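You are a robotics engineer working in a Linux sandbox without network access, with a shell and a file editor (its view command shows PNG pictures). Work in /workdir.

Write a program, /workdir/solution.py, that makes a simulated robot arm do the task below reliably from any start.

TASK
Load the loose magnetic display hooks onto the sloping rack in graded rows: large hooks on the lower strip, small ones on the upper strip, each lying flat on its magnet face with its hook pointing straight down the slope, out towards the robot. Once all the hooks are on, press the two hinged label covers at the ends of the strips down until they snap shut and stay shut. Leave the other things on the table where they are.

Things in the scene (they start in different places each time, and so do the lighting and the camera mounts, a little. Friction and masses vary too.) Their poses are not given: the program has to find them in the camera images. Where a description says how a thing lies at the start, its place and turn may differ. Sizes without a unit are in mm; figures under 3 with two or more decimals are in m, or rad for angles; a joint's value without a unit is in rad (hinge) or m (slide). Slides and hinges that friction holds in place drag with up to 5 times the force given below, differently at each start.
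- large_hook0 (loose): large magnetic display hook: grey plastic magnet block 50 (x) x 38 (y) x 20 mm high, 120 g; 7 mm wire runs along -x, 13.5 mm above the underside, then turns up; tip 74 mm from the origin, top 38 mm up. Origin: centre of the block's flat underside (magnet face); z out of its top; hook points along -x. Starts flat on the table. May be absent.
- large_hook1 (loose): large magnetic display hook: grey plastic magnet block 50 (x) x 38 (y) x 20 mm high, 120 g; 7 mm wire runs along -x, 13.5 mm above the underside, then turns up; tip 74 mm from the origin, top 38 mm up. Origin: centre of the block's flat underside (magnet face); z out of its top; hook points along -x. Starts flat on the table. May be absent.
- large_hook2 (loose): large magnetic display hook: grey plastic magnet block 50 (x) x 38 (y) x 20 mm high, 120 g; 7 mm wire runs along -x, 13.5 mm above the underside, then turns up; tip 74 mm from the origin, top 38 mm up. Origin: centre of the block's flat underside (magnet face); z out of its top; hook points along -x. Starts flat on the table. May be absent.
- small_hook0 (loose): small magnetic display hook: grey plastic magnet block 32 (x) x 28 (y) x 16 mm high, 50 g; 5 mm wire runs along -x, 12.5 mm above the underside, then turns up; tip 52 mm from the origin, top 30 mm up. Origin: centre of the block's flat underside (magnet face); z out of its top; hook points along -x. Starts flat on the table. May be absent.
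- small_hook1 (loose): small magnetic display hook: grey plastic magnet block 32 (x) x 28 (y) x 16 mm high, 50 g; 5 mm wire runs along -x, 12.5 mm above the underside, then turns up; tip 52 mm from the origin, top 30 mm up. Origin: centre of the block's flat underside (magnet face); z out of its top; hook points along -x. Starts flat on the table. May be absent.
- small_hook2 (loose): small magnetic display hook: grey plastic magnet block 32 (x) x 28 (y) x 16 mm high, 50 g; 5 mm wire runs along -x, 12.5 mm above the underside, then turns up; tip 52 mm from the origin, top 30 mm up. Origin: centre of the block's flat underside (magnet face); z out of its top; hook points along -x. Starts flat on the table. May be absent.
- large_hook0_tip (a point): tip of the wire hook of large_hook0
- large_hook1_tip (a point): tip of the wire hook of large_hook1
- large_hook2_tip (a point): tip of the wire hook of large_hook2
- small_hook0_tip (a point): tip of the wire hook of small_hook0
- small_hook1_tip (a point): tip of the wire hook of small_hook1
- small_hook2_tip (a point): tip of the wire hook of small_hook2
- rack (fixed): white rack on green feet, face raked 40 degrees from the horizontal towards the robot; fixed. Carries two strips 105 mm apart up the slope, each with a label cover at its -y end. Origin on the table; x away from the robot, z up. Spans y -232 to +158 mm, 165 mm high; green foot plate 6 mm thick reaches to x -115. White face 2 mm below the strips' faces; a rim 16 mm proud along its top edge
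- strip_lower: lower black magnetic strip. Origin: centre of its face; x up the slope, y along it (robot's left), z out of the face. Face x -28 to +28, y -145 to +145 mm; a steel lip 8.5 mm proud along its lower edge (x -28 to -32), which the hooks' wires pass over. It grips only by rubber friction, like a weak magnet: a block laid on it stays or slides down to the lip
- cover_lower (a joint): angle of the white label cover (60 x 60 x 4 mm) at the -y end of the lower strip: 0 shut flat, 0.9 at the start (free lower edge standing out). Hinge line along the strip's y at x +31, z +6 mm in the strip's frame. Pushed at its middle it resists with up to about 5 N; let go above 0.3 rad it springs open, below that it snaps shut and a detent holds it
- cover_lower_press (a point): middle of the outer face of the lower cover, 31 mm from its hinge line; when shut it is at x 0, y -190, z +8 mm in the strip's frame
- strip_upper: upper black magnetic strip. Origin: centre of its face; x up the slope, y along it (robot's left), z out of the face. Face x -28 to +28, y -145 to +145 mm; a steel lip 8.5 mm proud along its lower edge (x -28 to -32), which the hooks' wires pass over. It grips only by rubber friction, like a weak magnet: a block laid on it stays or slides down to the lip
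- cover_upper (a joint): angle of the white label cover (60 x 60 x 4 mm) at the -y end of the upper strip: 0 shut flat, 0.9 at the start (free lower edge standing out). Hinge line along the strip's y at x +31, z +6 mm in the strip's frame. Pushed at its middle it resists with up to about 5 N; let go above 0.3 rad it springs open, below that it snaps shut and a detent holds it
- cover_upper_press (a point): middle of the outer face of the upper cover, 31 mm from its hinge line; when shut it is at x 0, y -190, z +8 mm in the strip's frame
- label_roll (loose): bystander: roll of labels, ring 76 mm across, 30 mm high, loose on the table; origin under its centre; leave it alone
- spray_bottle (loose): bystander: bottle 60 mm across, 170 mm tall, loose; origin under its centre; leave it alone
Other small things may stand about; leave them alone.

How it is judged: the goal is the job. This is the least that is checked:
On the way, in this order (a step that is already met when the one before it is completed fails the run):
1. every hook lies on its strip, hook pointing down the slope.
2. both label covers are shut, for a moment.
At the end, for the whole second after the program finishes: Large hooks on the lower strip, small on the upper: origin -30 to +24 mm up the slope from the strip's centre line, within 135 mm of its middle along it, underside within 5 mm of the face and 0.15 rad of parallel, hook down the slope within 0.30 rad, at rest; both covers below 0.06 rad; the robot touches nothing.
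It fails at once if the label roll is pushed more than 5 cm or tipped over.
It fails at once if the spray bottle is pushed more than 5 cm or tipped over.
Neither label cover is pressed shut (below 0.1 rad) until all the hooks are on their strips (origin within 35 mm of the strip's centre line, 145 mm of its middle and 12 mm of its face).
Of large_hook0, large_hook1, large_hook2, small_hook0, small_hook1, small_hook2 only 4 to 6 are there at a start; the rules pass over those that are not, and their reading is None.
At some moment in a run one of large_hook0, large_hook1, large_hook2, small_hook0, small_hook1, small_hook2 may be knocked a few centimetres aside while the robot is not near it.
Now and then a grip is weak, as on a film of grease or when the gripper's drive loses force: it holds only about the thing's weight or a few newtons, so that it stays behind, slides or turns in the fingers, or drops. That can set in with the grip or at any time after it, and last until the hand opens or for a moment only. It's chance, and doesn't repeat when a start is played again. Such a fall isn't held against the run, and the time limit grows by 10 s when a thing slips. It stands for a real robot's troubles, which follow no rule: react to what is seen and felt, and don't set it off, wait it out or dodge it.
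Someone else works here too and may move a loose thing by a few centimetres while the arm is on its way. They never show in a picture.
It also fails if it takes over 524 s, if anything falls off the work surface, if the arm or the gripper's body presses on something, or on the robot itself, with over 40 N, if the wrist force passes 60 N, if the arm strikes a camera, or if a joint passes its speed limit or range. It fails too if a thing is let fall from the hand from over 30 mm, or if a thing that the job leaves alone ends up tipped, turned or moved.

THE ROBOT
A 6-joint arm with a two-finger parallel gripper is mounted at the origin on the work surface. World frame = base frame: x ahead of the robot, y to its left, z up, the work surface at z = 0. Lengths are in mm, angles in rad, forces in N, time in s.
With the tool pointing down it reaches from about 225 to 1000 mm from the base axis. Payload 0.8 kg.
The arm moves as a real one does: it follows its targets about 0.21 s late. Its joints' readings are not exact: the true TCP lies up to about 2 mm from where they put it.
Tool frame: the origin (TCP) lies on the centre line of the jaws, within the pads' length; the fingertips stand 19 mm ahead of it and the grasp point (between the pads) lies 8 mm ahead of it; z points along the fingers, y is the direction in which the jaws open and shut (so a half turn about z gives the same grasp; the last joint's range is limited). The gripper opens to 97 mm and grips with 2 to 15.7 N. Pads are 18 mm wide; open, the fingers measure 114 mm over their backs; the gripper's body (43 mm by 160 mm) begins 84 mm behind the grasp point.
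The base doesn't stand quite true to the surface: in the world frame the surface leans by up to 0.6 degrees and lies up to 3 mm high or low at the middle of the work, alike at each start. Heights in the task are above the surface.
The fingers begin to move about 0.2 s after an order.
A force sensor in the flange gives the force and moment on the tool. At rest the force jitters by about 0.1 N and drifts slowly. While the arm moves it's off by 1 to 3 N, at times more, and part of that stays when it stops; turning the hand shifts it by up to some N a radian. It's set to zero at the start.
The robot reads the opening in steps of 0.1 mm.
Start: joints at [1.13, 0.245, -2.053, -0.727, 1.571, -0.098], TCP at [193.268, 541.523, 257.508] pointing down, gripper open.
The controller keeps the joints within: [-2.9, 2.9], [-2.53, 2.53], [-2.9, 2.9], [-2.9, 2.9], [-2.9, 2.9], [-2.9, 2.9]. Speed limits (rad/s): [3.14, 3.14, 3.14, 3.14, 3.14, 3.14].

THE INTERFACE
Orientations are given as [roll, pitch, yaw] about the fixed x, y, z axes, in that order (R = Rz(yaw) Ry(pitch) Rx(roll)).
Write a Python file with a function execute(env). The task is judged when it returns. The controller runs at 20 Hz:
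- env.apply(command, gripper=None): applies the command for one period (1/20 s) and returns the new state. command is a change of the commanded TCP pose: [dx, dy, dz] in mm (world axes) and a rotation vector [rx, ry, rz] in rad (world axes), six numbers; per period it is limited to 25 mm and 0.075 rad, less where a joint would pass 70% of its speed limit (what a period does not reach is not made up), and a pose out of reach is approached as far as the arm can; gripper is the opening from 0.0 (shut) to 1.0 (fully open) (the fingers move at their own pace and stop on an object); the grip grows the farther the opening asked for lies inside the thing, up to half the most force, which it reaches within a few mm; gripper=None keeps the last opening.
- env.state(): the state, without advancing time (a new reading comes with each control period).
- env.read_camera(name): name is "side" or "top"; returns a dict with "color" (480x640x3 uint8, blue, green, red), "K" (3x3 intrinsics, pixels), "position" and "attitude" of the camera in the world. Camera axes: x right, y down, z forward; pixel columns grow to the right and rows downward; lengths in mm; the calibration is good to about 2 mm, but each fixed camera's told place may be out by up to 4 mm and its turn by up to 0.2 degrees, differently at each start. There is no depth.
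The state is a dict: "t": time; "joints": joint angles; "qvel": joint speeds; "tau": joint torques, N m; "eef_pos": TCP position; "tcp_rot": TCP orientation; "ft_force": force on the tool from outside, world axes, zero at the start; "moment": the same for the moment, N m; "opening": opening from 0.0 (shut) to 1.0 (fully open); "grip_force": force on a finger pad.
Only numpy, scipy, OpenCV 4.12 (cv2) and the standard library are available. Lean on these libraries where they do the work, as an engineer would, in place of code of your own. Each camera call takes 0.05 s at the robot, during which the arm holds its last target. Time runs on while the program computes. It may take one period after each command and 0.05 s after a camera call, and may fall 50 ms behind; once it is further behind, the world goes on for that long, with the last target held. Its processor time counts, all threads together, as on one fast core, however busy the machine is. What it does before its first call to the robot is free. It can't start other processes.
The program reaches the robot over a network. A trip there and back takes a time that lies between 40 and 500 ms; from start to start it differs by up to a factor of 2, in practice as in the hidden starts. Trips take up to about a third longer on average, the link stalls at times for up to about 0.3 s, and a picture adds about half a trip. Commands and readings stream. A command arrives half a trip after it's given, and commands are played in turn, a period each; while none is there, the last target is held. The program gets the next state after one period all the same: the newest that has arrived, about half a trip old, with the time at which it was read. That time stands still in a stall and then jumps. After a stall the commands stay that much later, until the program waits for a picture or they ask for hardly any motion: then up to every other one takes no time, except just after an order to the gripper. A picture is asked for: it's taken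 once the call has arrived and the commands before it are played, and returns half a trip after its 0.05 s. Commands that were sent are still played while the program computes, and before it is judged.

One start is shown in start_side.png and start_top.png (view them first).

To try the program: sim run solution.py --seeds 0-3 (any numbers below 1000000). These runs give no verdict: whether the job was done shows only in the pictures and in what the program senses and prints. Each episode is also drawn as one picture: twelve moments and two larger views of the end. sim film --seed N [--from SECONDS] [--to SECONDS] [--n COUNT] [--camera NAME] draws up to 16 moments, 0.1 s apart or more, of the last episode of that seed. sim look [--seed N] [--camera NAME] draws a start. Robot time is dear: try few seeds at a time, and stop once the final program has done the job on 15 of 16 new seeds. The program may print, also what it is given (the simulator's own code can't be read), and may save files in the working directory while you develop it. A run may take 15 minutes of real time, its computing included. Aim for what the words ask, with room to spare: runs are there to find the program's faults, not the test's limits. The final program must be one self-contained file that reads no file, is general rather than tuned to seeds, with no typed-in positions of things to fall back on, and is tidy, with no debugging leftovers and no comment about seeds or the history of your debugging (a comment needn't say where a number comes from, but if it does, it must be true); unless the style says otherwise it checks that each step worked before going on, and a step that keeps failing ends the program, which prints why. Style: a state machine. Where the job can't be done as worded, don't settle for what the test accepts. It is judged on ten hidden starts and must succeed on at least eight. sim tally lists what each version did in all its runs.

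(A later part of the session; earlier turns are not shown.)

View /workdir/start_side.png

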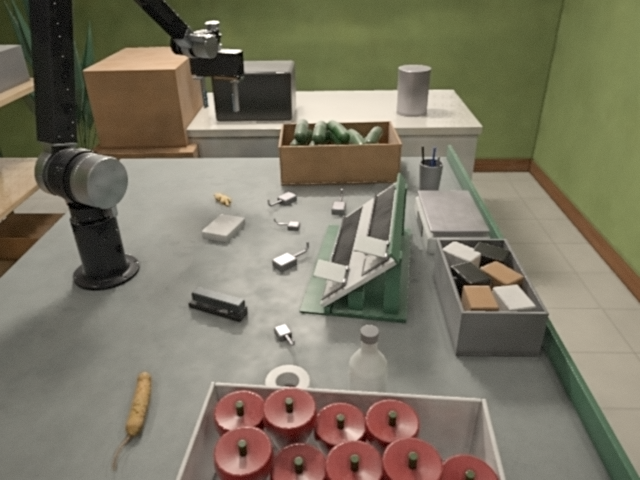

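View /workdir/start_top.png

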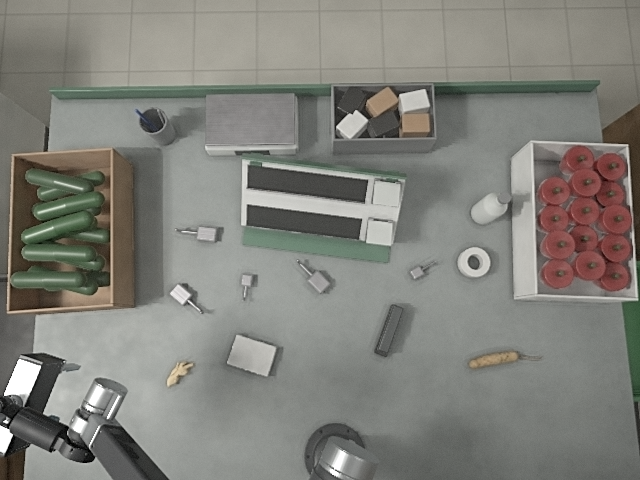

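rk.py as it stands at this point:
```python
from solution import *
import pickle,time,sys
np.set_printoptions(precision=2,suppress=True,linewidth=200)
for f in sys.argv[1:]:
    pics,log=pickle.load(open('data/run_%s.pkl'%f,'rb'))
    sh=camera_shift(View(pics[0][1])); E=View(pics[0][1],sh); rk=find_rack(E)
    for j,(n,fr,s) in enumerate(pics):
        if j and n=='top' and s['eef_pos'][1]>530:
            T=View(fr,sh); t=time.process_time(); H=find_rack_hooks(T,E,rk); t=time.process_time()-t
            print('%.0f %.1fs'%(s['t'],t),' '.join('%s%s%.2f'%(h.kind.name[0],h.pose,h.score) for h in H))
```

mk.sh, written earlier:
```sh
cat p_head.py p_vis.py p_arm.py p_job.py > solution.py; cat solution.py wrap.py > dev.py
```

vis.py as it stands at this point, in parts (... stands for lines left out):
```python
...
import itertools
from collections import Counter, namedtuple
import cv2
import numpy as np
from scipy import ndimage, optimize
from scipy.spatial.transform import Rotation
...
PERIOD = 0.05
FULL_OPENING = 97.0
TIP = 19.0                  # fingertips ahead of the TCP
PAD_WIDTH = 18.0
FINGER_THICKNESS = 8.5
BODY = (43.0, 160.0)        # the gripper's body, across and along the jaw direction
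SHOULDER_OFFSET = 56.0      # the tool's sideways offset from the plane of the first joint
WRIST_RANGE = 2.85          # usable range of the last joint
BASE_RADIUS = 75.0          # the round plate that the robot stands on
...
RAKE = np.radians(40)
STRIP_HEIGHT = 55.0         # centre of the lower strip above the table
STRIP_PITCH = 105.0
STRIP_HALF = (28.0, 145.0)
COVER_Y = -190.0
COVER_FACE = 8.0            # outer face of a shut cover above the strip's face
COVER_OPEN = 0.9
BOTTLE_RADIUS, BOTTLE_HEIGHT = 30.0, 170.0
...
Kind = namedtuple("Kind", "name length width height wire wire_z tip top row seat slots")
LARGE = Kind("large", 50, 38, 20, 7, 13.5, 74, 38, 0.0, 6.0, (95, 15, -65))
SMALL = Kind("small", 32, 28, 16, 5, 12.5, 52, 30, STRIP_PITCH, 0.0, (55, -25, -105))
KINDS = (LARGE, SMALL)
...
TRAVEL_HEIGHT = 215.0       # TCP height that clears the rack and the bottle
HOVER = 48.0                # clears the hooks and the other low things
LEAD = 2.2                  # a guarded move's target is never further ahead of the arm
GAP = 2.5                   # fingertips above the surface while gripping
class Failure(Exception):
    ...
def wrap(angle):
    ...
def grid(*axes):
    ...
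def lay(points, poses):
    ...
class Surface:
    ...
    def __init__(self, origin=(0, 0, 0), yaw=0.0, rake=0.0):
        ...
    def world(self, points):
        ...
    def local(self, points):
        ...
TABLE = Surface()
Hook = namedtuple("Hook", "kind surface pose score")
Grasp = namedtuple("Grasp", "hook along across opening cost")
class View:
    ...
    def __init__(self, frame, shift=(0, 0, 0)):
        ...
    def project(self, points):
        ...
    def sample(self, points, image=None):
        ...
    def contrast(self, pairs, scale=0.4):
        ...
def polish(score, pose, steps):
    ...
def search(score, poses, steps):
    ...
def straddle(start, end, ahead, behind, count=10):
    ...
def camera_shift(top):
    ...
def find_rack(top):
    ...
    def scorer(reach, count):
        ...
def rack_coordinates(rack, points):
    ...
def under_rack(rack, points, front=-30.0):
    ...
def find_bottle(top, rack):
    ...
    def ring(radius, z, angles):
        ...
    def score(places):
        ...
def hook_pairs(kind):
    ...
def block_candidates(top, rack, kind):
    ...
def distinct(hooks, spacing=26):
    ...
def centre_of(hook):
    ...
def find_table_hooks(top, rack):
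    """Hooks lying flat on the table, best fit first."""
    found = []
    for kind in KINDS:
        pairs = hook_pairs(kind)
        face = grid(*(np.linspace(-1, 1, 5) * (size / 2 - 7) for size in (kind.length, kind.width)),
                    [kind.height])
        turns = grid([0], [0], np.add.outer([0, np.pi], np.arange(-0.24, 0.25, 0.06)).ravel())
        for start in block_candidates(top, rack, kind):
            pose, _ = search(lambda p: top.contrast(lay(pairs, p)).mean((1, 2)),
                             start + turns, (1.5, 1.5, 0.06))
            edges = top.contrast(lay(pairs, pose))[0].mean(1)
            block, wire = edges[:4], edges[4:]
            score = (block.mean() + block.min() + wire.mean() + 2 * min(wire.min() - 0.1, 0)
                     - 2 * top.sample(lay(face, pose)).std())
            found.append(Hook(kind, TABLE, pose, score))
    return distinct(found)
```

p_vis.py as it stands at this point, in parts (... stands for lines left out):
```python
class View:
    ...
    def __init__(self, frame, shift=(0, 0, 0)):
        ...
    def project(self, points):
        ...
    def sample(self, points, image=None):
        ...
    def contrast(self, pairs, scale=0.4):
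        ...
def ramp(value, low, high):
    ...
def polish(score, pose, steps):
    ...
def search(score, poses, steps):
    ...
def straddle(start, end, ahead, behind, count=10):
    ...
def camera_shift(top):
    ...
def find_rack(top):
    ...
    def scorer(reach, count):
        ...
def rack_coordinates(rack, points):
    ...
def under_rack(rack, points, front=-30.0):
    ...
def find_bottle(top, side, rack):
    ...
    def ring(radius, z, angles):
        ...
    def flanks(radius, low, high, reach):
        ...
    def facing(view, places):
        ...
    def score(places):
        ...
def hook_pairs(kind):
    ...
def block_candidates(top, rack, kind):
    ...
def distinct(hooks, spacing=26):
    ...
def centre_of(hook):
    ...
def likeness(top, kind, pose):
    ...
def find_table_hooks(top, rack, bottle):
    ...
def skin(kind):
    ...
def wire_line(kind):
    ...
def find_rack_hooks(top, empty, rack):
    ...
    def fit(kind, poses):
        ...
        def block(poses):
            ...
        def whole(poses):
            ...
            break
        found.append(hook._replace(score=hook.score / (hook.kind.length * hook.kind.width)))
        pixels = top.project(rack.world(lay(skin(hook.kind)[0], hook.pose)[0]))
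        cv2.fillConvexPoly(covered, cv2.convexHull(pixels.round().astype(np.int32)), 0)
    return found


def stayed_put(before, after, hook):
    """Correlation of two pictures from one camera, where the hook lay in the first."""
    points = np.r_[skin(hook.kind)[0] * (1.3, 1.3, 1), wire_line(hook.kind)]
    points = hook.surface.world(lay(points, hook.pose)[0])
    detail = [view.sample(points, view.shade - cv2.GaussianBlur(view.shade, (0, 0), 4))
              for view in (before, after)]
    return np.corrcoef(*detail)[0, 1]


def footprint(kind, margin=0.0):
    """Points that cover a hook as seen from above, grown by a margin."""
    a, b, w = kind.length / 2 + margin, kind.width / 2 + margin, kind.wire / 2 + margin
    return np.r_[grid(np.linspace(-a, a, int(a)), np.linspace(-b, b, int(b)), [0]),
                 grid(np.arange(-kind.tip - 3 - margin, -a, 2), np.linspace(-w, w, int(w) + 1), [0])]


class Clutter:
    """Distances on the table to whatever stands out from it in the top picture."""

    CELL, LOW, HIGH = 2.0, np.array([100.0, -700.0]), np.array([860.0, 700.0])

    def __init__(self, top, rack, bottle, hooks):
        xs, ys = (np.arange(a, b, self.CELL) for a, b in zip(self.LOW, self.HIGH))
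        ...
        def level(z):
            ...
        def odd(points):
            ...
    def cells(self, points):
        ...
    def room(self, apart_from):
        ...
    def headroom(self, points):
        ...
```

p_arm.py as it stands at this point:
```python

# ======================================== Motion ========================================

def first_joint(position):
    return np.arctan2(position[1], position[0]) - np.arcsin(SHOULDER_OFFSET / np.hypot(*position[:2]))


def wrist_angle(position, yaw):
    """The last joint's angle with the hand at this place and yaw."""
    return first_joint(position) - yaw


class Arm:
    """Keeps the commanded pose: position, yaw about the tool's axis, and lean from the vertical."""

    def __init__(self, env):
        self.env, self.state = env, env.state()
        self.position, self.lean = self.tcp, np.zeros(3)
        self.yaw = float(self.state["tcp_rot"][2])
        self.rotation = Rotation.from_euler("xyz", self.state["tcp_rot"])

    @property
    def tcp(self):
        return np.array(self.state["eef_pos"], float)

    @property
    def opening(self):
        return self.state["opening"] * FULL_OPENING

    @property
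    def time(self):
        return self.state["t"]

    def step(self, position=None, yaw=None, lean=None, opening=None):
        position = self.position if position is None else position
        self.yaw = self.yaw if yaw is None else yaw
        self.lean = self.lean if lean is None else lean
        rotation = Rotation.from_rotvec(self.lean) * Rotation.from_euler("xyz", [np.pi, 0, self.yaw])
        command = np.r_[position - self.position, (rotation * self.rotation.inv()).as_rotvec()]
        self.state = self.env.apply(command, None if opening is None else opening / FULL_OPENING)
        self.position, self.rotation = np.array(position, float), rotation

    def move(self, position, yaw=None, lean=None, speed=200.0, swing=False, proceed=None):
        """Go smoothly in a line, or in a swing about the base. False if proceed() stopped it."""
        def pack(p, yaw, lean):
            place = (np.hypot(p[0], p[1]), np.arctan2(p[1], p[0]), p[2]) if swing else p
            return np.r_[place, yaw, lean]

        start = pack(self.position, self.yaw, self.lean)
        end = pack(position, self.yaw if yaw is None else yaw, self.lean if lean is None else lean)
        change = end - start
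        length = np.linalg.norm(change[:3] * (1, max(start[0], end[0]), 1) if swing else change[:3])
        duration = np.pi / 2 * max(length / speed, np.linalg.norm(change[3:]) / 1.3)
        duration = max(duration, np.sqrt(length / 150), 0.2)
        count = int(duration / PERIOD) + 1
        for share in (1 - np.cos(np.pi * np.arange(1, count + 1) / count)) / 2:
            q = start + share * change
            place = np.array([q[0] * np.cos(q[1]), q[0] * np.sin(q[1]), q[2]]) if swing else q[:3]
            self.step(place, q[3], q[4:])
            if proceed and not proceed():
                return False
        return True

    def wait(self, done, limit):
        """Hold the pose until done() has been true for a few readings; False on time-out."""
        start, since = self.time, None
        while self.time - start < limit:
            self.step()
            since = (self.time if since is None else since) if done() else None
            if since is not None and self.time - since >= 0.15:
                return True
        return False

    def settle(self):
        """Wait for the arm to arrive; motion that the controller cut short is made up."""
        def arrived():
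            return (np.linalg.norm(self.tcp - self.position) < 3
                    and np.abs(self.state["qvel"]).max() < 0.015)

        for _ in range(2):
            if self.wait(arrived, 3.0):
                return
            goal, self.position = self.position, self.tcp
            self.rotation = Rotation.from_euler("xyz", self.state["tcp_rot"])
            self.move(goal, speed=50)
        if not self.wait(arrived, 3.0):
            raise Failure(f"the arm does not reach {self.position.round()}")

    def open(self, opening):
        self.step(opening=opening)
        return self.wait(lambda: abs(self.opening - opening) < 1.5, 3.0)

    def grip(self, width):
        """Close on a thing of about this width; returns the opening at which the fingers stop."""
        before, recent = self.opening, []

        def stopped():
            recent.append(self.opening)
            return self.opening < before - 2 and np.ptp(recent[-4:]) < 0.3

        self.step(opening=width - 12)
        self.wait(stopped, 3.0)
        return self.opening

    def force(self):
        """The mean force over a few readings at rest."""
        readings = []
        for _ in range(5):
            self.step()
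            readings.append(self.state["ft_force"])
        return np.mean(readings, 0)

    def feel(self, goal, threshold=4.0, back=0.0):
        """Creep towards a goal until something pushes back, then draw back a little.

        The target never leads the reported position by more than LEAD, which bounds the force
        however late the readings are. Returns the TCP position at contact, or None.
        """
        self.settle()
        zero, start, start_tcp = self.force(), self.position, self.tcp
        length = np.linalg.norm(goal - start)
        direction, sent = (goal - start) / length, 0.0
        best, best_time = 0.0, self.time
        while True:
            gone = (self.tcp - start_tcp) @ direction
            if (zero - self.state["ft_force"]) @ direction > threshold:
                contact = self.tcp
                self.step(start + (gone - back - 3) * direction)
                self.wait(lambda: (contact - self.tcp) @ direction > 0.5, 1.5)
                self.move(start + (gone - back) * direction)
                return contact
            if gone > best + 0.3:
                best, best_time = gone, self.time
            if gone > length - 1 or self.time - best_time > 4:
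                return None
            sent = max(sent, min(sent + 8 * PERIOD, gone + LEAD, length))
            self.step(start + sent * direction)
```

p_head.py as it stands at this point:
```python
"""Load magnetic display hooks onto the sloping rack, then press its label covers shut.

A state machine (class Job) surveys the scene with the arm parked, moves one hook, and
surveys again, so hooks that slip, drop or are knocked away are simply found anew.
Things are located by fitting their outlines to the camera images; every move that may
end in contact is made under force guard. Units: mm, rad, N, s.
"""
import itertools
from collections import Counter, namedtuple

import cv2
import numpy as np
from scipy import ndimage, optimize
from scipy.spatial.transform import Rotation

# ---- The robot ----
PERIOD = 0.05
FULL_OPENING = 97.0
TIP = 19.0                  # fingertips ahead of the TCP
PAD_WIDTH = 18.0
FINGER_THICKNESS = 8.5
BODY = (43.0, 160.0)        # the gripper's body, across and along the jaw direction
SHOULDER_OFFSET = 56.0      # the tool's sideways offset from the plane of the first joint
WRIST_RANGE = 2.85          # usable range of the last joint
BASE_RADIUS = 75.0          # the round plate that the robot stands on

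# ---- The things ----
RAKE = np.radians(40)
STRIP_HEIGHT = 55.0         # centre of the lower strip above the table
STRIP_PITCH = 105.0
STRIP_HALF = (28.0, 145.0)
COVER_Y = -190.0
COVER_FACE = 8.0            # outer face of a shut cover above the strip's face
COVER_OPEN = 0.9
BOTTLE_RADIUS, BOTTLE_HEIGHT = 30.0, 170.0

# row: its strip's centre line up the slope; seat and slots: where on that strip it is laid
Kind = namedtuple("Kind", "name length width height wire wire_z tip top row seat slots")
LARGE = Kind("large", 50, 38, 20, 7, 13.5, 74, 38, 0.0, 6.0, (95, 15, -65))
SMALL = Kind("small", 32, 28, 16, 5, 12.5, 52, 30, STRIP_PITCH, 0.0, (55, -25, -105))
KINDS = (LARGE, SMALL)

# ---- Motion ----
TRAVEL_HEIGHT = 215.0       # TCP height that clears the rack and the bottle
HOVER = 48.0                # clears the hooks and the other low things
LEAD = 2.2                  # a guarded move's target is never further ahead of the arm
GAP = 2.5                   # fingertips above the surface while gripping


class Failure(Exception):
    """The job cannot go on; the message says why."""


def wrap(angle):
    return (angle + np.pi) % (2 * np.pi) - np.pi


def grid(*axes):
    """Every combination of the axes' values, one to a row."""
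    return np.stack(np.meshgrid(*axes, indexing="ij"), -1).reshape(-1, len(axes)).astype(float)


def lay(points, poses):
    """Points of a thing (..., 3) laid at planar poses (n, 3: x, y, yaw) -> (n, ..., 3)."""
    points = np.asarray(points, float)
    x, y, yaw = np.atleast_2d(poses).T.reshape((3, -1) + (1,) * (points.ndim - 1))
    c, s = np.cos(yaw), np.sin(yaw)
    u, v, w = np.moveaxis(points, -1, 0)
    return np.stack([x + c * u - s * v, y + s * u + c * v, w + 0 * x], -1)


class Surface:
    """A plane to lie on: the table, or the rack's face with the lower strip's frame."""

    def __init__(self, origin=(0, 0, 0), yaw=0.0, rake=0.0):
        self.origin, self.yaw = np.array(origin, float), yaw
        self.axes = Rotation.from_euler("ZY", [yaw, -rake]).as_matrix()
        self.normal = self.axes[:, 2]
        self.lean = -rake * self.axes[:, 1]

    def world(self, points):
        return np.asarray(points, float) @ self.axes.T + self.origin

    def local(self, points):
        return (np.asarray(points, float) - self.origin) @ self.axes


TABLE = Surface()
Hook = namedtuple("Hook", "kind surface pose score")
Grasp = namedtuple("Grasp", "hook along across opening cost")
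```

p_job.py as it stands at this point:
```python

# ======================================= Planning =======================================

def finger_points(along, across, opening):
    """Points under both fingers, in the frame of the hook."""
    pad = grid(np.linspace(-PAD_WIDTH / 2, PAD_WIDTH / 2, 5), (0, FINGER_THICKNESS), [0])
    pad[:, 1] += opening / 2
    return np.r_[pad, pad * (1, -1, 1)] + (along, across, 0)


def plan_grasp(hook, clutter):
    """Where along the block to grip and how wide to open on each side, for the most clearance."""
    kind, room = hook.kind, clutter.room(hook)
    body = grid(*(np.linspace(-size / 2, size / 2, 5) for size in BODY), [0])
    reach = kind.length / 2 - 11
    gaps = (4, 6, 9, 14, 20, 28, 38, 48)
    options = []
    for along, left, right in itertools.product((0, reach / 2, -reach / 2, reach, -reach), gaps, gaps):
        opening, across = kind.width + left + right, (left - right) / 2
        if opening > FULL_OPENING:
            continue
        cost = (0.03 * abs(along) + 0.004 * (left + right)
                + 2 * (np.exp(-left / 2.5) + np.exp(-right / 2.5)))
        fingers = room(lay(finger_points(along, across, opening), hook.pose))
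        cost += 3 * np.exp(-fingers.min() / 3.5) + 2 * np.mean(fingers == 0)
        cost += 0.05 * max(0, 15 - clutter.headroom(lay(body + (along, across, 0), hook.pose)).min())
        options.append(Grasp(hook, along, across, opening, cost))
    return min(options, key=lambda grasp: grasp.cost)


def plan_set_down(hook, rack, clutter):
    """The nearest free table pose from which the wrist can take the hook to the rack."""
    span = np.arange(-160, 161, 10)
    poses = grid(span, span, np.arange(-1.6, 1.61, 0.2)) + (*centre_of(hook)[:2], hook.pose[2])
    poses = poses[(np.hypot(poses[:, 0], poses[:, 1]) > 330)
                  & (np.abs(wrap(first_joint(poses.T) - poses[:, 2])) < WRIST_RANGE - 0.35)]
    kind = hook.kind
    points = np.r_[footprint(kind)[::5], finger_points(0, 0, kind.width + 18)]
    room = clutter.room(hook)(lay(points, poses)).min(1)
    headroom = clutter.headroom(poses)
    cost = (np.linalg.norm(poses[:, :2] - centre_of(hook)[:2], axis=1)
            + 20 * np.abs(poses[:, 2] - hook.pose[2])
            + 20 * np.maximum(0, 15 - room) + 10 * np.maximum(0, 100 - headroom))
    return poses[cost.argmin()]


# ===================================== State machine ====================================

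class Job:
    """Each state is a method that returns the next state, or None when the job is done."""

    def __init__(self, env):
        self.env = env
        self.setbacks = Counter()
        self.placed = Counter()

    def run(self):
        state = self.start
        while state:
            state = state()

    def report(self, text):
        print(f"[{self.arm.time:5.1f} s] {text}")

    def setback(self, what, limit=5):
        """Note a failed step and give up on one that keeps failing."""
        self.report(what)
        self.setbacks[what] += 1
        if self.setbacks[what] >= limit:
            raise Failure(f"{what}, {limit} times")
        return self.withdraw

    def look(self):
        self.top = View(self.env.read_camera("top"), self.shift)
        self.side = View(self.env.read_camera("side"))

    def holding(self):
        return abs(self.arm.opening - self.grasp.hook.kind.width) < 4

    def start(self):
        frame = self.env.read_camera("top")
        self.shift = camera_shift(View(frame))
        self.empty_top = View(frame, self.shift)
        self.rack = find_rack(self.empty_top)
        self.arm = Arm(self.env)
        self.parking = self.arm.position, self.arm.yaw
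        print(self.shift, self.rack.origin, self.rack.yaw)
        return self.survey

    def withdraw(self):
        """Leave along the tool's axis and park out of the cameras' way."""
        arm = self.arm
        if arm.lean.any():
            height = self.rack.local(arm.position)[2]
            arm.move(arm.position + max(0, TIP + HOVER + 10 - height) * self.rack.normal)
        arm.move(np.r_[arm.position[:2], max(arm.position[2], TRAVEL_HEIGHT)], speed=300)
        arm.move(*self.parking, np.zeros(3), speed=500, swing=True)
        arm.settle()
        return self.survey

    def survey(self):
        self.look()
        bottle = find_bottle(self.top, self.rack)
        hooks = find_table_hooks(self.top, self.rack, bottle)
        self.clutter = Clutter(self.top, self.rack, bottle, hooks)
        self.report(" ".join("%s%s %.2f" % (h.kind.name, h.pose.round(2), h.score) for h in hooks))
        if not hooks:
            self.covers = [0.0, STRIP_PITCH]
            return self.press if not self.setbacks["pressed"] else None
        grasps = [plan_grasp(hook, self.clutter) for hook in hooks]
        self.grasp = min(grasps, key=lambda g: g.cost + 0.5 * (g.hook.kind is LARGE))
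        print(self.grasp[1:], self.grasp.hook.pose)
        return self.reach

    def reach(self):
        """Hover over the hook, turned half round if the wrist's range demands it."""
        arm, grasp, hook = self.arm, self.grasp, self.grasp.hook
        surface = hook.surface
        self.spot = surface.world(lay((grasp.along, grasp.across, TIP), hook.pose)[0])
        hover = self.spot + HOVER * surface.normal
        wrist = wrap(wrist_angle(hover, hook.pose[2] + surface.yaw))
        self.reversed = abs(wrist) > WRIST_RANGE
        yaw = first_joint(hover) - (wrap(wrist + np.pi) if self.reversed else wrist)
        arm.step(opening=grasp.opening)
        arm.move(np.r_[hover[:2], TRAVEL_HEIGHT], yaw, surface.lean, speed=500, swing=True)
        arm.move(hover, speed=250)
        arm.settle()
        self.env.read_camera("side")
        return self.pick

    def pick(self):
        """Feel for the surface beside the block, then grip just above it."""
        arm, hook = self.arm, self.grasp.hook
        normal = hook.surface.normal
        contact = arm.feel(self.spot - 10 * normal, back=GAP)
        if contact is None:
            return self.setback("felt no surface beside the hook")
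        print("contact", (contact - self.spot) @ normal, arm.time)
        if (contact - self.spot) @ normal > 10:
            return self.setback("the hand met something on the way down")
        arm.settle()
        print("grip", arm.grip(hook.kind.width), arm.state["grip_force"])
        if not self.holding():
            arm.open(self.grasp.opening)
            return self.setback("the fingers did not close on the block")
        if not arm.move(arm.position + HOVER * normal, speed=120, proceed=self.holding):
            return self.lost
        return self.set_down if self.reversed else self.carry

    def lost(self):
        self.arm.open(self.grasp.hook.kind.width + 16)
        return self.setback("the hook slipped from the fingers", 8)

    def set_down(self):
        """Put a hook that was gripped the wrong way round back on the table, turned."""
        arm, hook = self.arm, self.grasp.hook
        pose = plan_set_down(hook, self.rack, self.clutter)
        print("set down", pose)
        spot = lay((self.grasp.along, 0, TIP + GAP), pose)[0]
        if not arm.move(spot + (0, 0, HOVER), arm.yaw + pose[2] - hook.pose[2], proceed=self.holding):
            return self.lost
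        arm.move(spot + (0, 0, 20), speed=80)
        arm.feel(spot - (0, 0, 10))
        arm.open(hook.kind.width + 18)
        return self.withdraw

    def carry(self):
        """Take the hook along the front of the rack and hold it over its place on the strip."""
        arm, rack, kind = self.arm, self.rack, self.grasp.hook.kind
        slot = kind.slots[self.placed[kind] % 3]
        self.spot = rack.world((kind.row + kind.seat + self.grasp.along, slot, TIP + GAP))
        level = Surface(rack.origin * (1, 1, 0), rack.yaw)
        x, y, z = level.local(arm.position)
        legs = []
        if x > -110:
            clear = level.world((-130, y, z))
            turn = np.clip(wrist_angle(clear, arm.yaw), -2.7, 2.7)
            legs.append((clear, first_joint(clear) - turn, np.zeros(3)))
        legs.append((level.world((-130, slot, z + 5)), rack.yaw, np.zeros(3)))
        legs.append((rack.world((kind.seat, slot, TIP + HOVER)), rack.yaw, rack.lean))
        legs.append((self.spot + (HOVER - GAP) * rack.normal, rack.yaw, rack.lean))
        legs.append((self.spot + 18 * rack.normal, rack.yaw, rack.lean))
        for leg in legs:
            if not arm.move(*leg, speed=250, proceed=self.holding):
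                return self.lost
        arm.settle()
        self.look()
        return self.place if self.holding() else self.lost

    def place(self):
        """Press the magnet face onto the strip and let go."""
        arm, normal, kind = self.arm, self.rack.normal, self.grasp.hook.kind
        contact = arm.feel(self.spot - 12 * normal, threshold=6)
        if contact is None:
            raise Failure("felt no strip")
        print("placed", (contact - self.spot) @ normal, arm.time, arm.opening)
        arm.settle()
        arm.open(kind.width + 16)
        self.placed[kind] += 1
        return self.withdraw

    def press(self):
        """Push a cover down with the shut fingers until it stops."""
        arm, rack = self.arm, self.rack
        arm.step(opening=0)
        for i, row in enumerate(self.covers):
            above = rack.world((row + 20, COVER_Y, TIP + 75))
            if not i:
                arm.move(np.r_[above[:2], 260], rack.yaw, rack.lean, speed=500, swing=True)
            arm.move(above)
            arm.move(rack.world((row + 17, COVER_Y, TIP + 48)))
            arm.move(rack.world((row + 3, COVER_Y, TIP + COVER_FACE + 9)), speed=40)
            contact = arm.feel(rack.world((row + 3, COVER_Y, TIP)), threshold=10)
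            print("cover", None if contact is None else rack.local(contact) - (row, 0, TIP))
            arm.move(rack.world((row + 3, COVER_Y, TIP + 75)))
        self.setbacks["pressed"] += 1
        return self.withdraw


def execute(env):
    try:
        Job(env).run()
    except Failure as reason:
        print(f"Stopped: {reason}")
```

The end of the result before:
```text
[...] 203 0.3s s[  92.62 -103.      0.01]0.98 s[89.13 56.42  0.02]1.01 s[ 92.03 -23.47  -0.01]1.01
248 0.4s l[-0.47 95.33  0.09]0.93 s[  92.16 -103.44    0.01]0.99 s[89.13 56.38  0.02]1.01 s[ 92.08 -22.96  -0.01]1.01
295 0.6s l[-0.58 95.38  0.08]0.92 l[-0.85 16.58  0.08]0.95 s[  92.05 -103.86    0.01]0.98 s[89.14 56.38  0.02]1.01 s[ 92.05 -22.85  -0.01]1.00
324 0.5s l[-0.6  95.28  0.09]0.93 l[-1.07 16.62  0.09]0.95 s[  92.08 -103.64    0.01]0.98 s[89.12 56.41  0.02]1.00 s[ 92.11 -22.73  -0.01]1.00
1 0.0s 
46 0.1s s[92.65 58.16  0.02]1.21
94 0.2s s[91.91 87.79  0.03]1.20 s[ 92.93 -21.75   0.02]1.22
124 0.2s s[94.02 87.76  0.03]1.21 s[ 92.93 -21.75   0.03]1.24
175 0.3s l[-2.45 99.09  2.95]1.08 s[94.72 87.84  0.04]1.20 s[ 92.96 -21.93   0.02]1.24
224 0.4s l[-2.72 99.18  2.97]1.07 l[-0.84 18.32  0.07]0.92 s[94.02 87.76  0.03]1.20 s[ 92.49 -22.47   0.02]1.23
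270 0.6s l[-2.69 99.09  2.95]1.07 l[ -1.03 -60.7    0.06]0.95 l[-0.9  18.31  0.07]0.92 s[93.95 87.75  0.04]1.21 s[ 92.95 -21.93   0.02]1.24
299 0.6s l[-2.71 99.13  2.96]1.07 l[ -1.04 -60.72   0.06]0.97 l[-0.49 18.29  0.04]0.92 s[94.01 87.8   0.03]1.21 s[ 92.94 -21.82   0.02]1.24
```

```bash
cd /workdir; python3 - <<'E'
s=open('p_vis.py').read()
a=s.index('    found = []\n    places = grid(np.arange(-a'); b=s.index('def stayed_put')
s=s[:a]+'''    def erase(image, points):
        pixels = top.project(rack.world(points)).round().astype(np.int32)
        cv2.fillConvexPoly(image, cv2.convexHull(pixels), 0)

    # From the top down, so that no hook claims the wire of one above it.
    found, turns = [], np.arange(0, np.pi, np.pi / 6)
    places = grid(np.arange(STRIP_PITCH + a + 8, -a - 8, -4), np.arange(-b - 10, b + 10, 4), [12])
    while True:
        places = places[top.sample(rack.world(places), cv2.blur(covered, (7, 7))) > 0.7]
        if not len(places):
            return found
        near = np.linalg.norm(places - places[0], axis=1) < 32
        starts, places = places[near, :2], places[~near]
        poses = np.c_[np.repeat(starts, len(turns), 0), np.tile(turns, len(starts))]
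        hook = max((fit(kind, poses) for kind in KINDS), key=lambda hook: hook.score)
        if hook.score > 350:
            found.append(hook._replace(score=hook.score / (hook.kind.length * hook.kind.width)))
            erase(covered, lay(skin(hook.kind)[0], hook.pose)[0])
            erase(touched, lay(skin(hook.kind)[0], hook.pose)[0])
            erase(touched, lay(wire_line(hook.kind) + grid([0], (6, -6), [0])[:, None], hook.pose).reshape(-1, 3))


def is_seated(hook):
    """Whether a hook on the rack lies behind the lip of its own strip, pointing down the slope."""
    x, y, yaw = hook.pose
    at_lip = hook.kind.length / 2 - STRIP_HALF[0]
    return at_lip - 7 < x - hook.kind.row < 20 and abs(y) < 130 and abs(yaw) < 0.2


def cover_change(before, after, rack, row):
    """How much two pictures differ where a cover stands while it is open."""
    reach, y = grid(np.linspace(30, 56, 8), np.linspace(-25, 25, 12)).T
    points = rack.world(np.c_[row + 31 - reach * np.cos(COVER_OPEN), COVER_Y + y,
                              6 + reach * np.sin(COVER_OPEN)])
    return np.percentile(np.abs(after.sample(points) - before.sample(points)), 80)


'''+s[b:]
a=s.index('class Clutter')
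s=s[:a]+'''class Plan:
    """A map of the occupied places on a surface."""

    CELL = 2.0

    def __init__(self, low, high):
        self.low = np.array(low, float)
        self.axes = [np.arange(a, b, self.CELL) for a, b in zip(low, high)]
        self.taken = np.zeros([len(axis) for axis in self.axes], bool)

    def points(self, z):
        return grid(*self.axes, [z]).reshape(*self.taken.shape, 3)

    def cells(self, points):
        index = np.round((points[..., :2] - self.low) / self.CELL).astype(int)
        return tuple(np.moveaxis(np.clip(index, 0, np.array(self.taken.shape) - 1), -1, 0))

    def distances(self, hooks=()):
        """Function giving points' distances to what is there, hooks added (negative inside)."""
        taken = self.taken.copy()
        for hook in hooks:
            taken[self.cells(lay(footprint(hook.kind), hook.pose))] = True
        field = ndimage.distance_transform_edt(~taken) - ndimage.distance_transform_edt(taken)
        return lambda points: self.CELL * field[self.cells(points)]


class Clutter:
    """What the hand must keep clear of: low things for its fingers, tall ones for its body."""

    def __init__(self, top, rack, bottle, hooks):
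        self.hooks = hooks
        low, tall = (Plan((100, -700), (860, 700)) for _ in range(2))

        def stands_out(points):
            grey = np.exp(top.sample(points))
            table = cv2.medianBlur((grey - 10).astype(np.uint8), 101) + 10.0
            shade = cv2.GaussianBlur(np.log(grey / table), (0, 0), 1)
            return (shade > 0.2) | (shade < -0.5) | (top.sample(points, top.tint) > 0.11)

        floor = low.points(15)
        marks = stands_out(floor) & ~under_rack(rack, floor, -110)
        for hook in hooks:
            if hook.surface is TABLE:
                marks[low.cells(lay(footprint(hook.kind, 8), hook.pose))] = False
        marks = marks.astype(np.uint8)
        for contour in cv2.findContours(marks, cv2.RETR_EXTERNAL, cv2.CHAIN_APPROX_SIMPLE)[0]:
            if max(cv2.boundingRect(contour)[2:]) * Plan.CELL < 150:
                cv2.fillConvexPoly(marks, cv2.convexHull(contour), 1)
        low.taken = (marks > 0) | under_rack(rack, floor, -40)

        # Anything broad is taken for a crate, with its rim this high.
        rims = tall.points(140)
        behind = top.position + (rims - top.position) * top.position[2] / (top.position[2] - 140)
        labels, _ = ndimage.label(stands_out(rims) & ~under_rack(rack, behind, -130)
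                                  & ~under_rack(rack, rims, -130))
        broad = [i + 1 for i, box in enumerate(ndimage.find_objects(labels))
                 if max(side.stop - side.start for side in box) * Plan.CELL > 200]
        tall.taken = np.isin(labels, broad) | (np.linalg.norm(rims[..., :2] - bottle, axis=2) < BOTTLE_RADIUS)
        self.headroom = tall.distances()

        face = Plan((-120, -240), (200, 220))
        x, y, _ = np.moveaxis(face.points(0), -1, 0)
        face.taken = (y < COVER_Y + 32) | (x > STRIP_PITCH + 42)
        self.plans = {TABLE: low, rack: face}

    def room(self, surface, apart_from):
        """Function giving the distances of points on a surface to all but one hook."""
        return self.plans[surface].distances(
            [hook for hook in self.hooks if hook.surface is surface and hook is not apart_from])

'''
open('p_vis.py','w').write(s)

s=open('p_arm.py').read()
a=s.index('    def feel')
s=s[:a]+'''    def feel(self, goal, threshold, back, lead=LEAD, proceed=None):
        """Creep towards a goal until something pushes back, then draw back a little.

        The target never leads the reported position by more than lead, which bounds the force
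        however late the readings are. Returns the TCP position at contact, or None.
        """
        self.settle()
        zero, start, start_tcp = self.force(), self.position, self.tcp
        length = np.linalg.norm(goal - start)
        direction, sent = (goal - start) / length, 0.0
        best, best_time = 0.0, self.time
        while True:
            gone = (self.tcp - start_tcp) @ direction
            if (zero - self.state["ft_force"]) @ direction > threshold:
                contact = self.tcp
                self.step(start + (gone - back) * direction)
                return contact
            if gone > best + 0.3:
                best, best_time = gone, self.time
            if gone > length - 1 or self.time - best_time > 4 or (proceed and not proceed()):
                return None
            sent = max(sent, min(sent + 10 * PERIOD, gone + lead, length))
            self.step(start + sent * direction)

'''
s=s.replace('''        self.wait(stopped, 3.0)
        return self.opening''','''        self.wait(stopped, 3.0)
        self.force()''').replace('''"""Close on a thing of about this width; returns the opening at which the fingers stop."""''','''"""Close on a thing of about this width, and let the grip build up."""''')
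s=s.replace("self.step(opening=width - 12)","self.step(opening=width - SQUEEZE)")
s=s.replace("""        self.force()

    def force""","""        self.wait(lambda: True, 1.0)

    def force""")
open('p_arm.py','w').write(s)

s=open('p_head.py').read()
s=s.replace("LEAD = 2.2 ","LEAD = 2.6 ").replace("GAP = 2.5                   # fingertips above the surface while gripping","""GAP = 3.0                   # fingertips above the surface while gripping
SQUEEZE = 12.0              # how far inside a block the fingers are told to close
FIRM = 6.8                  # pad force of a sound grip""")
s=s.replace('"hook along across opening cost"','"hook along across opening cost cramped"')
open('p_head.py','w').write(s)
E
cat > p_job.py <<'E'

# ======================================= Planning =======================================

def finger_points(along, across, opening):
    """Points under both fingers, in the frame of the hook."""
    pad = grid(np.linspace(-PAD_WIDTH / 2, PAD_WIDTH / 2, 5), (0, FINGER_THICKNESS), [0])
    pad[:, 1] += opening / 2
    return np.r_[pad, pad * (1, -1, 1)] + (along, across, 0)


def plan_grasp(hook, clutter):
    """Where along the block to grip and how wide to open on each side, for the most clearance."""
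    kind, room = hook.kind, clutter.room(hook.surface, hook)
    body = grid(*(np.linspace(-size / 2, size / 2, 5) for size in BODY), [0])
    reach = kind.length / 2 - 12
    gaps = (4, 6, 9, 14, 20, 28, 38, 48)
    options = []
    for along, left, right in itertools.product((0, reach / 2, -reach / 2, reach, -reach), gaps, gaps):
        opening, across = kind.width + left + right, (left - right) / 2
        if opening > FULL_OPENING:
            continue
        fingers = room(lay(finger_points(along, across, opening), hook.pose))
        headroom = clutter.headroom(hook.surface.world(lay(body + (along, across, 0), hook.pose))).min()
        cost = (0.04 * abs(along) + 0.008 * (left + right)
                + 3 * (np.exp(-left / 2.5) + np.exp(-right / 2.5))
                + 3 * np.exp(-max(fingers.min(), 0) / 3.5) + 2 * np.mean(fingers < 0)
                + 0.04 * max(0, 15 - headroom))
        options.append(Grasp(hook, along, across, opening, cost, fingers.min() < 6 or headroom < 5))
    return min(options, key=lambda grasp: grasp.cost)


def space_needed(grasp):
    """Points under a held hook and the fingers that open to let it go."""
    kind = grasp.hook.kind
    return np.r_[footprint(kind)[::7], finger_points(grasp.along, 0, kind.width + RELEASE)]


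def plan_slot(grasp, rack, clutter):
    """A free place along the hook's strip, one of its evenly spaced slots if possible."""
    kind = grasp.hook.kind
    slots = np.r_[kind.slots, np.arange(-110, 116, 5)]
    poses = grid([kind.row + kind.seat], slots, [0])
    room = clutter.room(rack, grasp.hook)(lay(space_needed(grasp), poses)).min(1)
    return slots[np.minimum(room, 8).argmax()]


def plan_set_down(grasp, rack, clutter):
    """The nearest free pose before the rack from which the wrist can take the hook to its strip."""
    hook, span = grasp.hook, np.arange(-240, 241, 12)
    now = np.r_[centre_of(hook)[:2], hook.pose[2] + hook.surface.yaw]
    poses = now + grid(span, span, np.arange(-1.5, 1.51, 0.25))
    poses = poses[(np.hypot(poses[:, 0], poses[:, 1]) > 320)
                  & (rack_coordinates(rack, poses)[:, 0] < CORRIDOR + 15)
                  & (np.abs(wrap(wrist_angle(poses.T, poses[:, 2]))) < WRIST_RANGE - 0.35)]
    room = clutter.room(TABLE, hook)(lay(space_needed(grasp), poses)).min(1)
    cost = (np.linalg.norm(poses[:, :2] - now[:2], axis=1) + 20 * np.abs(poses[:, 2] - now[2])
            + 30 * np.maximum(0, 16 - room) + 10 * np.maximum(0, 100 - clutter.headroom(poses)))
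    best = poses[cost.argmin()]
    return best, best[2] - now[2]


# ===================================== State machine ====================================

class Job:
    """Each state is a method that returns the next state, or None when the job is done."""

    def __init__(self, env):
        self.env = env
        self.setbacks = Counter()
        self.total = None           # hooks of each kind
        self.open_covers = None     # side picture from before the covers were pressed
        self.doubted = None         # where a hook last seemed to have been moved from

    def run(self):
        state = self.start
        while state:
            state = state()

    def report(self, text):
        print(f"[{self.arm.time:5.1f} s] {text}")

    def setback(self, what, limit=5):
        """Note a failed step, and give up on one that keeps failing."""
        self.report(what)
        self.setbacks[what] += 1
        if self.setbacks[what] >= limit:
            raise Failure(f"{what}, {limit} times")

    def holding(self):
        return self.arm.opening > self.grasp.hook.kind.width - SQUEEZE + 4

    def follow(self, legs):
        """Carry the hook through poses; False as soon as it is gone."""
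        return all(self.arm.move(*leg, speed=250, proceed=self.holding) for leg in legs)

    def way_out(self):
        """Legs that bring a lifted hook to the corridor in front of the rack."""
        arm, level = self.arm, Surface(self.rack.origin * (1, 1, 0), self.rack.yaw)
        x, y, _ = level.local(arm.position)
        if x < CORRIDOR + 20:
            return []
        clear = level.world((CORRIDOR, y, TIP + GAP + HOVER))
        wrist = np.clip(wrist_angle(clear, arm.yaw), -2.7, 2.7)
        return [(clear, first_joint(clear) - wrist, TABLE.lean)]

    def start(self):
        frame = self.env.read_camera("top")
        self.shift = camera_shift(View(frame))
        self.empty = View(frame, self.shift)
        self.rack = find_rack(self.empty)
        self.arm = Arm(self.env)
        self.parking = self.arm.position, self.arm.yaw, TABLE.lean
        return self.survey

    def withdraw(self):
        """Leave along the tool's axis and park out of the cameras' way."""
        arm = self.arm
        if arm.lean.any():
            height = self.rack.local(arm.position)[2] - TIP
            arm.move(arm.position + max(0, HOVER - height) * self.rack.normal)
        arm.move(np.r_[arm.position[:2], max(arm.position[2], TRAVEL_HEIGHT)], speed=300)
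        arm.move(*self.parking, speed=500, swing=True)
        arm.settle()
        return self.survey

    def survey(self):
        """Account for every hook, and choose what to do next."""
        top, rack = View(self.env.read_camera("top"), self.shift), self.rack
        self.side = View(self.env.read_camera("side"))
        self.bottle = find_bottle(top, self.side, rack)
        racked = find_rack_hooks(top, self.empty, rack)
        loose = find_table_hooks(top, rack, self.bottle)
        self.report(" ".join("%s%s%.2f" % (h.kind.name[0], h.pose.round(2).tolist(), h.score) for h in racked + [h for h in loose if h.score > 1]))
        loose = [hook for hook in loose if hook.score > 1.4]
        seen = Counter(hook.kind for hook in loose + racked)
        if self.total is None:
            self.total = seen
        self.clutter = Clutter(top, rack, self.bottle, loose + racked)
        todo = loose + [hook for hook in racked if not is_seated(hook)]
        if todo:
            self.grasp = min((plan_grasp(hook, self.clutter) for hook in todo),
                             key=lambda g: g.cost + 0.5 * (g.hook.kind is LARGE) - (g.hook.surface is rack))
            return self.reach
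        if self.total - seen:
            self.setback("a hook is nowhere to be seen", 2)
            return self.survey
        return self.check_covers

    def reach(self):
        """Hover over the hook, turned half round if the wrist's range demands it, and look again."""
        arm, grasp, hook = self.arm, self.grasp, self.grasp.hook
        surface = hook.surface
        self.spot = surface.world(lay((grasp.along, grasp.across, TIP), hook.pose)[0])
        hover = self.spot + 80 * surface.normal
        wrist = wrap(wrist_angle(hover, hook.pose[2] + surface.yaw))
        self.reversed = abs(wrist) > (WRIST_RANGE if surface is TABLE else WRIST_RANGE - 0.35)
        yaw = first_joint(hover) - (wrap(wrist + np.pi) if self.reversed else wrist)
        arm.step(opening=grasp.opening)
        arm.move(np.r_[hover[:2], max(hover[2], TRAVEL_HEIGHT)], yaw, surface.lean, speed=500, swing=True)
        arm.move(hover, speed=250)
        arm.settle()
        self.sure = stayed_put(self.side, View(self.env.read_camera("side")), hook) > 0.75
        if not self.sure and (self.doubted is None or np.linalg.norm(self.doubted - centre_of(hook)) > 3):
            self.doubted = centre_of(hook)
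            self.setback("the hook seems to have been moved", 8)
            return self.withdraw
        return self.descend

    def descend(self):
        """Feel for the surface beside the block, from higher up and more gently where it is tight."""
        arm, hook = self.arm, self.grasp.hook
        normal = hook.surface.normal
        wary = self.grasp.cramped or not self.sure or hook.surface is not TABLE
        arm.move(self.spot + (HOVER if wary else hook.kind.height + 5) * normal, speed=150)
        contact = arm.feel(self.spot - 10 * normal, 4, GAP, 0.8 * LEAD if wary else LEAD)
        if contact is None:
            self.setback("felt no surface beside the hook")
            return self.withdraw
        print("contact %.1f" % ((contact - self.spot) @ normal), self.grasp[1:])
        if (contact - self.spot) @ normal > 10:
            self.setback("the hand met something on the way down")
            return self.withdraw
        arm.settle()
        return self.grip

    def grip(self):
        arm, hook = self.arm, self.grasp.hook
        arm.grip(hook.kind.width)
        if abs(arm.opening - hook.kind.width) > 4:
            self.setback("the fingers did not close on the block")
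            arm.open(self.grasp.opening)
            return self.withdraw
        if arm.state["grip_force"] < FIRM:
            self.setback("the grip is weak", 12)
            arm.open(hook.kind.width + RELEASE / 2)
            return self.grip
        return self.lift

    def lift(self):
        arm = self.arm
        if not arm.move(arm.position + HOVER * self.grasp.hook.surface.normal, speed=120, proceed=self.holding):
            return self.lost
        return self.set_down if self.reversed else self.carry

    def lost(self):
        self.setback("the hook slipped from the fingers", 8)
        self.arm.open(self.grasp.hook.kind.width + RELEASE)
        return self.withdraw

    def set_down(self):
        """Put a hook that was gripped the wrong way round on the table, turned."""
        arm, normal = self.arm, TABLE.normal
        pose, turn = plan_set_down(self.grasp, self.rack, self.clutter)
        spot = lay((self.grasp.along, 0, TIP + GAP), pose)[0]
        yaw = arm.yaw + turn
        if not self.follow(self.way_out() + [(spot + HOVER * normal, yaw, TABLE.lean), (spot + 14 * normal,)]):
            return self.lost
        contact = arm.feel(spot - 12 * normal, 4, 0.5, proceed=self.holding)
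        if not self.holding():
            return self.lost
        if contact is None:
            raise Failure("felt no table under the hook")
        arm.open(self.grasp.hook.kind.width + RELEASE)
        self.report("turned a hook on the table")
        return self.withdraw

    def carry(self):
        """Take the hook along the front of the rack and up the slope to its place."""
        rack, grasp, kind = self.rack, self.grasp, self.grasp.hook.kind
        slot = plan_slot(grasp, rack, self.clutter)
        self.spot = rack.world((kind.row + kind.seat + grasp.along, slot, TIP + GAP))
        legs = []
        if grasp.hook.surface is TABLE:
            front = Surface(rack.origin * (1, 1, 0), rack.yaw).world((CORRIDOR, slot, TIP + GAP + HOVER))
            legs = self.way_out() + [(front, rack.yaw, TABLE.lean)]
            if kind.row:
                legs.append((rack.world((0, slot, TIP + HOVER)), rack.yaw, rack.lean))
        legs.append((self.spot + (HOVER - GAP) * rack.normal, rack.yaw, rack.lean))
        legs.append((self.spot + 11 * rack.normal,))
        self.shifted = False
        return self.place if self.follow(legs) else self.lost

    def place(self):
        """Press the magnet face onto the strip and let go."""
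        arm, rack, kind = self.arm, self.rack, self.grasp.hook.kind
        contact = arm.feel(self.spot - 12 * rack.normal, 6, 0.5, proceed=self.holding)
        if not self.holding():
            return self.lost
        if contact is None:
            raise Failure("felt no strip under the hook")
        height = (contact - self.spot) @ rack.normal
        if height > 5 and not self.shifted:
            self.report("early contact, perhaps with the lip: trying further up the strip")
            self.shifted, self.spot = True, self.spot + 10 * rack.axes[:, 0]
            legs = [(arm.position + 5 * rack.normal,), (self.spot + (height + 4) * rack.normal,)]
            return self.place if self.follow(legs) else self.lost
        if not arm.open(kind.width + RELEASE):
            raise Failure("the fingers do not open")
        self.report(f"laid a {kind.name} hook on its strip %.1f" % height)
        return self.withdraw

    def check_covers(self):
        self.open_covers = self.open_covers or self.side
        print([cover_change(self.open_covers, self.side, self.rack, kind.row) for kind in KINDS])
        self.rows = [kind.row for kind in reversed(KINDS)
                     if cover_change(self.open_covers, self.side, self.rack, kind.row) < 0.12]
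        if not self.rows:
            self.report("done: every hook is on its strip and both covers are shut")
            return None
        if self.side is not self.open_covers:
            self.setback("a cover is still open", 3)
        return self.press

    def press(self):
        """Push the open covers down to their stops with the shut fingers."""
        arm, rack = self.arm, self.rack

        def over(row, x, z):
            return rack.world((row + x, COVER_Y, TIP + z))

        arm.step(opening=0)
        arm.move(np.r_[over(self.rows[0], 20, 75)[:2], TRAVEL_HEIGHT + 40], rack.yaw - np.pi / 2,
                 0.9 * rack.lean, speed=500, swing=True)
        for row in self.rows:
            arm.move(over(row, 20, 75))
            arm.move(over(row, 17, 48))
            arm.move(over(row, 3, COVER_FACE + 8), speed=40)
            contact = arm.feel(over(row, 3, 0), 10, 3)
            if contact is None or abs(rack.local(contact)[2] - TIP - COVER_FACE) > 5:
                self.setback("a cover did not stop where it should", 4)
            else:
                self.report("pressed a cover down %.1f" % (rack.local(contact)[2] - TIP))
            arm.move(over(row, 3, 75))
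        return self.withdraw


def execute(env):
    try:
        Job(env).run()
    except Failure as reason:
        print(f"Stopped: {reason}")
E
python3 - <<'E'
s=open('/workdir/p_head.py').read()
s=s.replace("LEAD = 2.6","CORRIDOR = -130.0           # hooks are carried this far in front of the lower strip's centre\nLEAD = 2.6").replace("FIRM =","RELEASE = 16.0              # how much wider than a block they open to let it go\nFIRM =")
open('/workdir/p_head.py','w').write(s)
E
sh mk.sh; python3 rk.py 285952 291479| tail -12;  sim run dev.py --seeds 3-4
```

```text
224 0.4s s[ 92.48 -22.51   0.02]1.23 s[94.02 87.76  0.03]1.20 l[-0.84 18.32  0.07]0.92 l[-1.99 98.92  0.02]0.97
270 0.5s s[ 92.95 -21.93   0.02]1.24 s[93.9  87.79  0.04]1.21 l[ -1.03 -60.7    0.06]0.95 l[-0.9  18.31  0.07]0.92 l[-1.99 98.93  0.02]0.98
299 0.5s s[ 92.94 -21.82   0.02]1.24 s[94.01 87.8   0.03]1.21 l[ -1.03 -60.72   0.06]0.97 l[-0.48 18.29  0.04]0.92 l[-1.93 98.94  0.02]0.99
2 0.0s 
61 0.1s s[88.03 57.89  0.02]0.99
120 0.2s s[ 91.27 -21.65   0.03]1.05 s[87.94 57.88  0.02]0.99
179 0.3s s[  91.65 -102.25    0.01]1.06 s[ 91.27 -21.64   0.03]1.05 s[88.03 57.89  0.02]0.99
238 0.4s s[  91.63 -102.21    0.01]1.06 s[ 90.65 -21.74   0.03]1.05 s[88.03 57.89  0.02]1.00 l[-1.22 98.63  0.05]0.86
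278 0.4s s[  91.63 -102.22    0.01]1.06 s[ 91.28 -21.64   0.03]1.04 s[88.02 57.92  0.01]0.99 l[ 1.91 98.05 -0.02]0.82
335 0.5s s[  91.63 -102.21    0.01]1.06 s[ 91.26 -21.66   0.03]1.05 s[88.03 57.89  0.02]0.99 l[ 2.36 18.25  0.02]0.96 l[ 1.99 97.97 -0.  ]0.82
395 0.6s s[  91.71 -102.24    0.01]1.07 s[ 91.27 -21.65   0.03]1.05 s[88.03 57.89  0.02]0.99 l[  3.01 -61.5    0.01]0.94 l[ 2.43 18.26  0.02]0.95 l[ 1.93 98.08 -0.02]0.82
429 0.6s s[  91.74 -102.2     0.01]1.07 s[ 91.26 -21.66   0.03]1.04 s[87.95 57.92  0.01]0.99 l[ -0.63 -61.45  -0.  ]0.98 l[ 2.36 18.24  0.02]0.95 l[-1.22 98.63  0.05]0.85
seed 3: ran (217.9 s, 17.34 s of it while the program computed)
  peaks (forces smoothed over 0.04 s; joint_speed as a share of its limit): {'wrist_N': 36.55, 'joint_speed': 0.56}; upsets: ['large_hook0 was moved 25 mm at 6.9 s', 'small_hook2 knocked at 36.8 s']
  printed:
    [  0.9 s] s[472.73, 329.9, 2.86]2.29 l[451.13, -14.65, 7.46]2.27 l[349.71, -312.36, 1.28]2.17 s[459.21, -261.6, 3.75]2.16 l[403.11, 226.44, 5.78]1.82
    contact -0.1 (0, 0.0, 56, np.float64(0.2558046548197581), np.False_)
    [ 31.3 s] laid a small hook on its strip -1.1
    [ 35.5 s] s[91.97, 57.74, 0.03]1.13 l[438.6, 6.95, 1.18]2.29 s[472.66, 329.85, 2.87]2.28 l[349.78, -312.36, 1.28]2.15 l[403.19, 226.52, 5.78]1.81
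    [ 42.5 s] the hook seems to have been moved
    [ 47.0 s] s[91.97, 57.74, 0.03]1.14 s[452.4, 397.84, 3.31]2.34 l[438.69, 6.9, 1.18]2.30 l[349.77, -312.38, 1.28]2.17 l[403.22, 226.48, 5.78]1.82
    contact -0.7 (0, 0.0, 66, np.float64(0.24654464957321742), np.False_)
    [ 74.3 s] laid a large hook on its strip 1.1
    [ 78.5 s] s[95.01, 57.62, 0.03]1.11 l[-1.98, 98.38, 0.04]0.98 s[452.39, 397.9, 3.31]2.33 l[349.73, -312.33, 1.28]2.17 l[403.19, 226.51, 5.78]1.81
    contact -0.6 (0, 3.0, 72, np.float64(0.33280282847851594), np.False_)
    [108.8 s] laid a large hook on its strip -0.6
    [113.2 s] s[91.97, 57.75, 0.03]1.13 l[0.88, 18.54, 0.09]0.88 l[-1.44, 98.56, 0.04]0.98 s[452.36, 397.88, 3.31]2.34 l[403.16, 226.43, 5.78]1.81
    contact -1.6 (0, -7.0, 80, np.float64(0.38171780467106864), np.False_)
    [140.5 s] laid a large hook on its strip -0.1
    [145.1 s] s[91.97, 57.74, 0.03]1.13 l[0.59, -61.66, 0.05]0.93 l[0.58, 18.23, -0.02]0.90 l[-1.99, 98.53, 0.04]0.98 s[452.45, 397.94, 3.31]2.35
    contact -1.5 (2.0, 19.5, 85, np.float64(1.6647909147785784), np.True_)
    [183.5 s] laid a small hook on its strip -1.2
    [188.0 s] s[94.48, -21.1, -0.01]1.08 s[91.96, 57.8, 0.02]1.12 l[0.58, -61.71, 0.05]0.94 l[-1.79, 18.31, -0.01]0.91 l[-1.98, 98.56, 0.04]0.99
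    [np.float32(0.0), np.float32(0.0)]
    [200.2 s] pressed a cover down 10.2
    [206.8 s] pressed a cover down 9.6
    [213.1 s] s[94.51, -21.13, -0.01]1.09 s[91.99, 57.77, 0.03]1.12 l[0.57, -61.72, 0.05]0.94 l[0.56, 18.24, -0.01]0.91 l[-1.97, 98.38, 0.04]0.99
    [np.float32(1.405138), np.float32(1.2642813)]
    [213.1 s] done: every hook is on its strip and both covers are shut
    /workdir/data/run_299205.pkl
seed 4: ran (39.88 s, 2.78 s of it while the program computed)
  peaks (forces smoothed over 0.04 s; joint_speed as a share of its limit): {'wrist_N': 35.41, 'joint_speed': 0.49}
  printed:
    [  1.1 s] l[410.55, 137.01, 3.48]2.37 l[415.41, -89.54, 9.04]2.36 l[519.4, 361.07, 4.13]2.31 s[466.8, -172.91, 0.38]2.24 s[433.23, -1.93, 3.87]2.22 s[344.91, 356.04, 1.91]2.21
    contact -0.2 (0, 0.0, 56, np.float64(0.2558046548197581), np.False_)
    Stopped: the fingers do not open
    /workdir/data/run_276914.pkl
seed 3 drawn, picture: /workdir/pics/film_54_3.png
seed 4 drawn, picture: /workdir/pics/film_54_4.png
2 run
```

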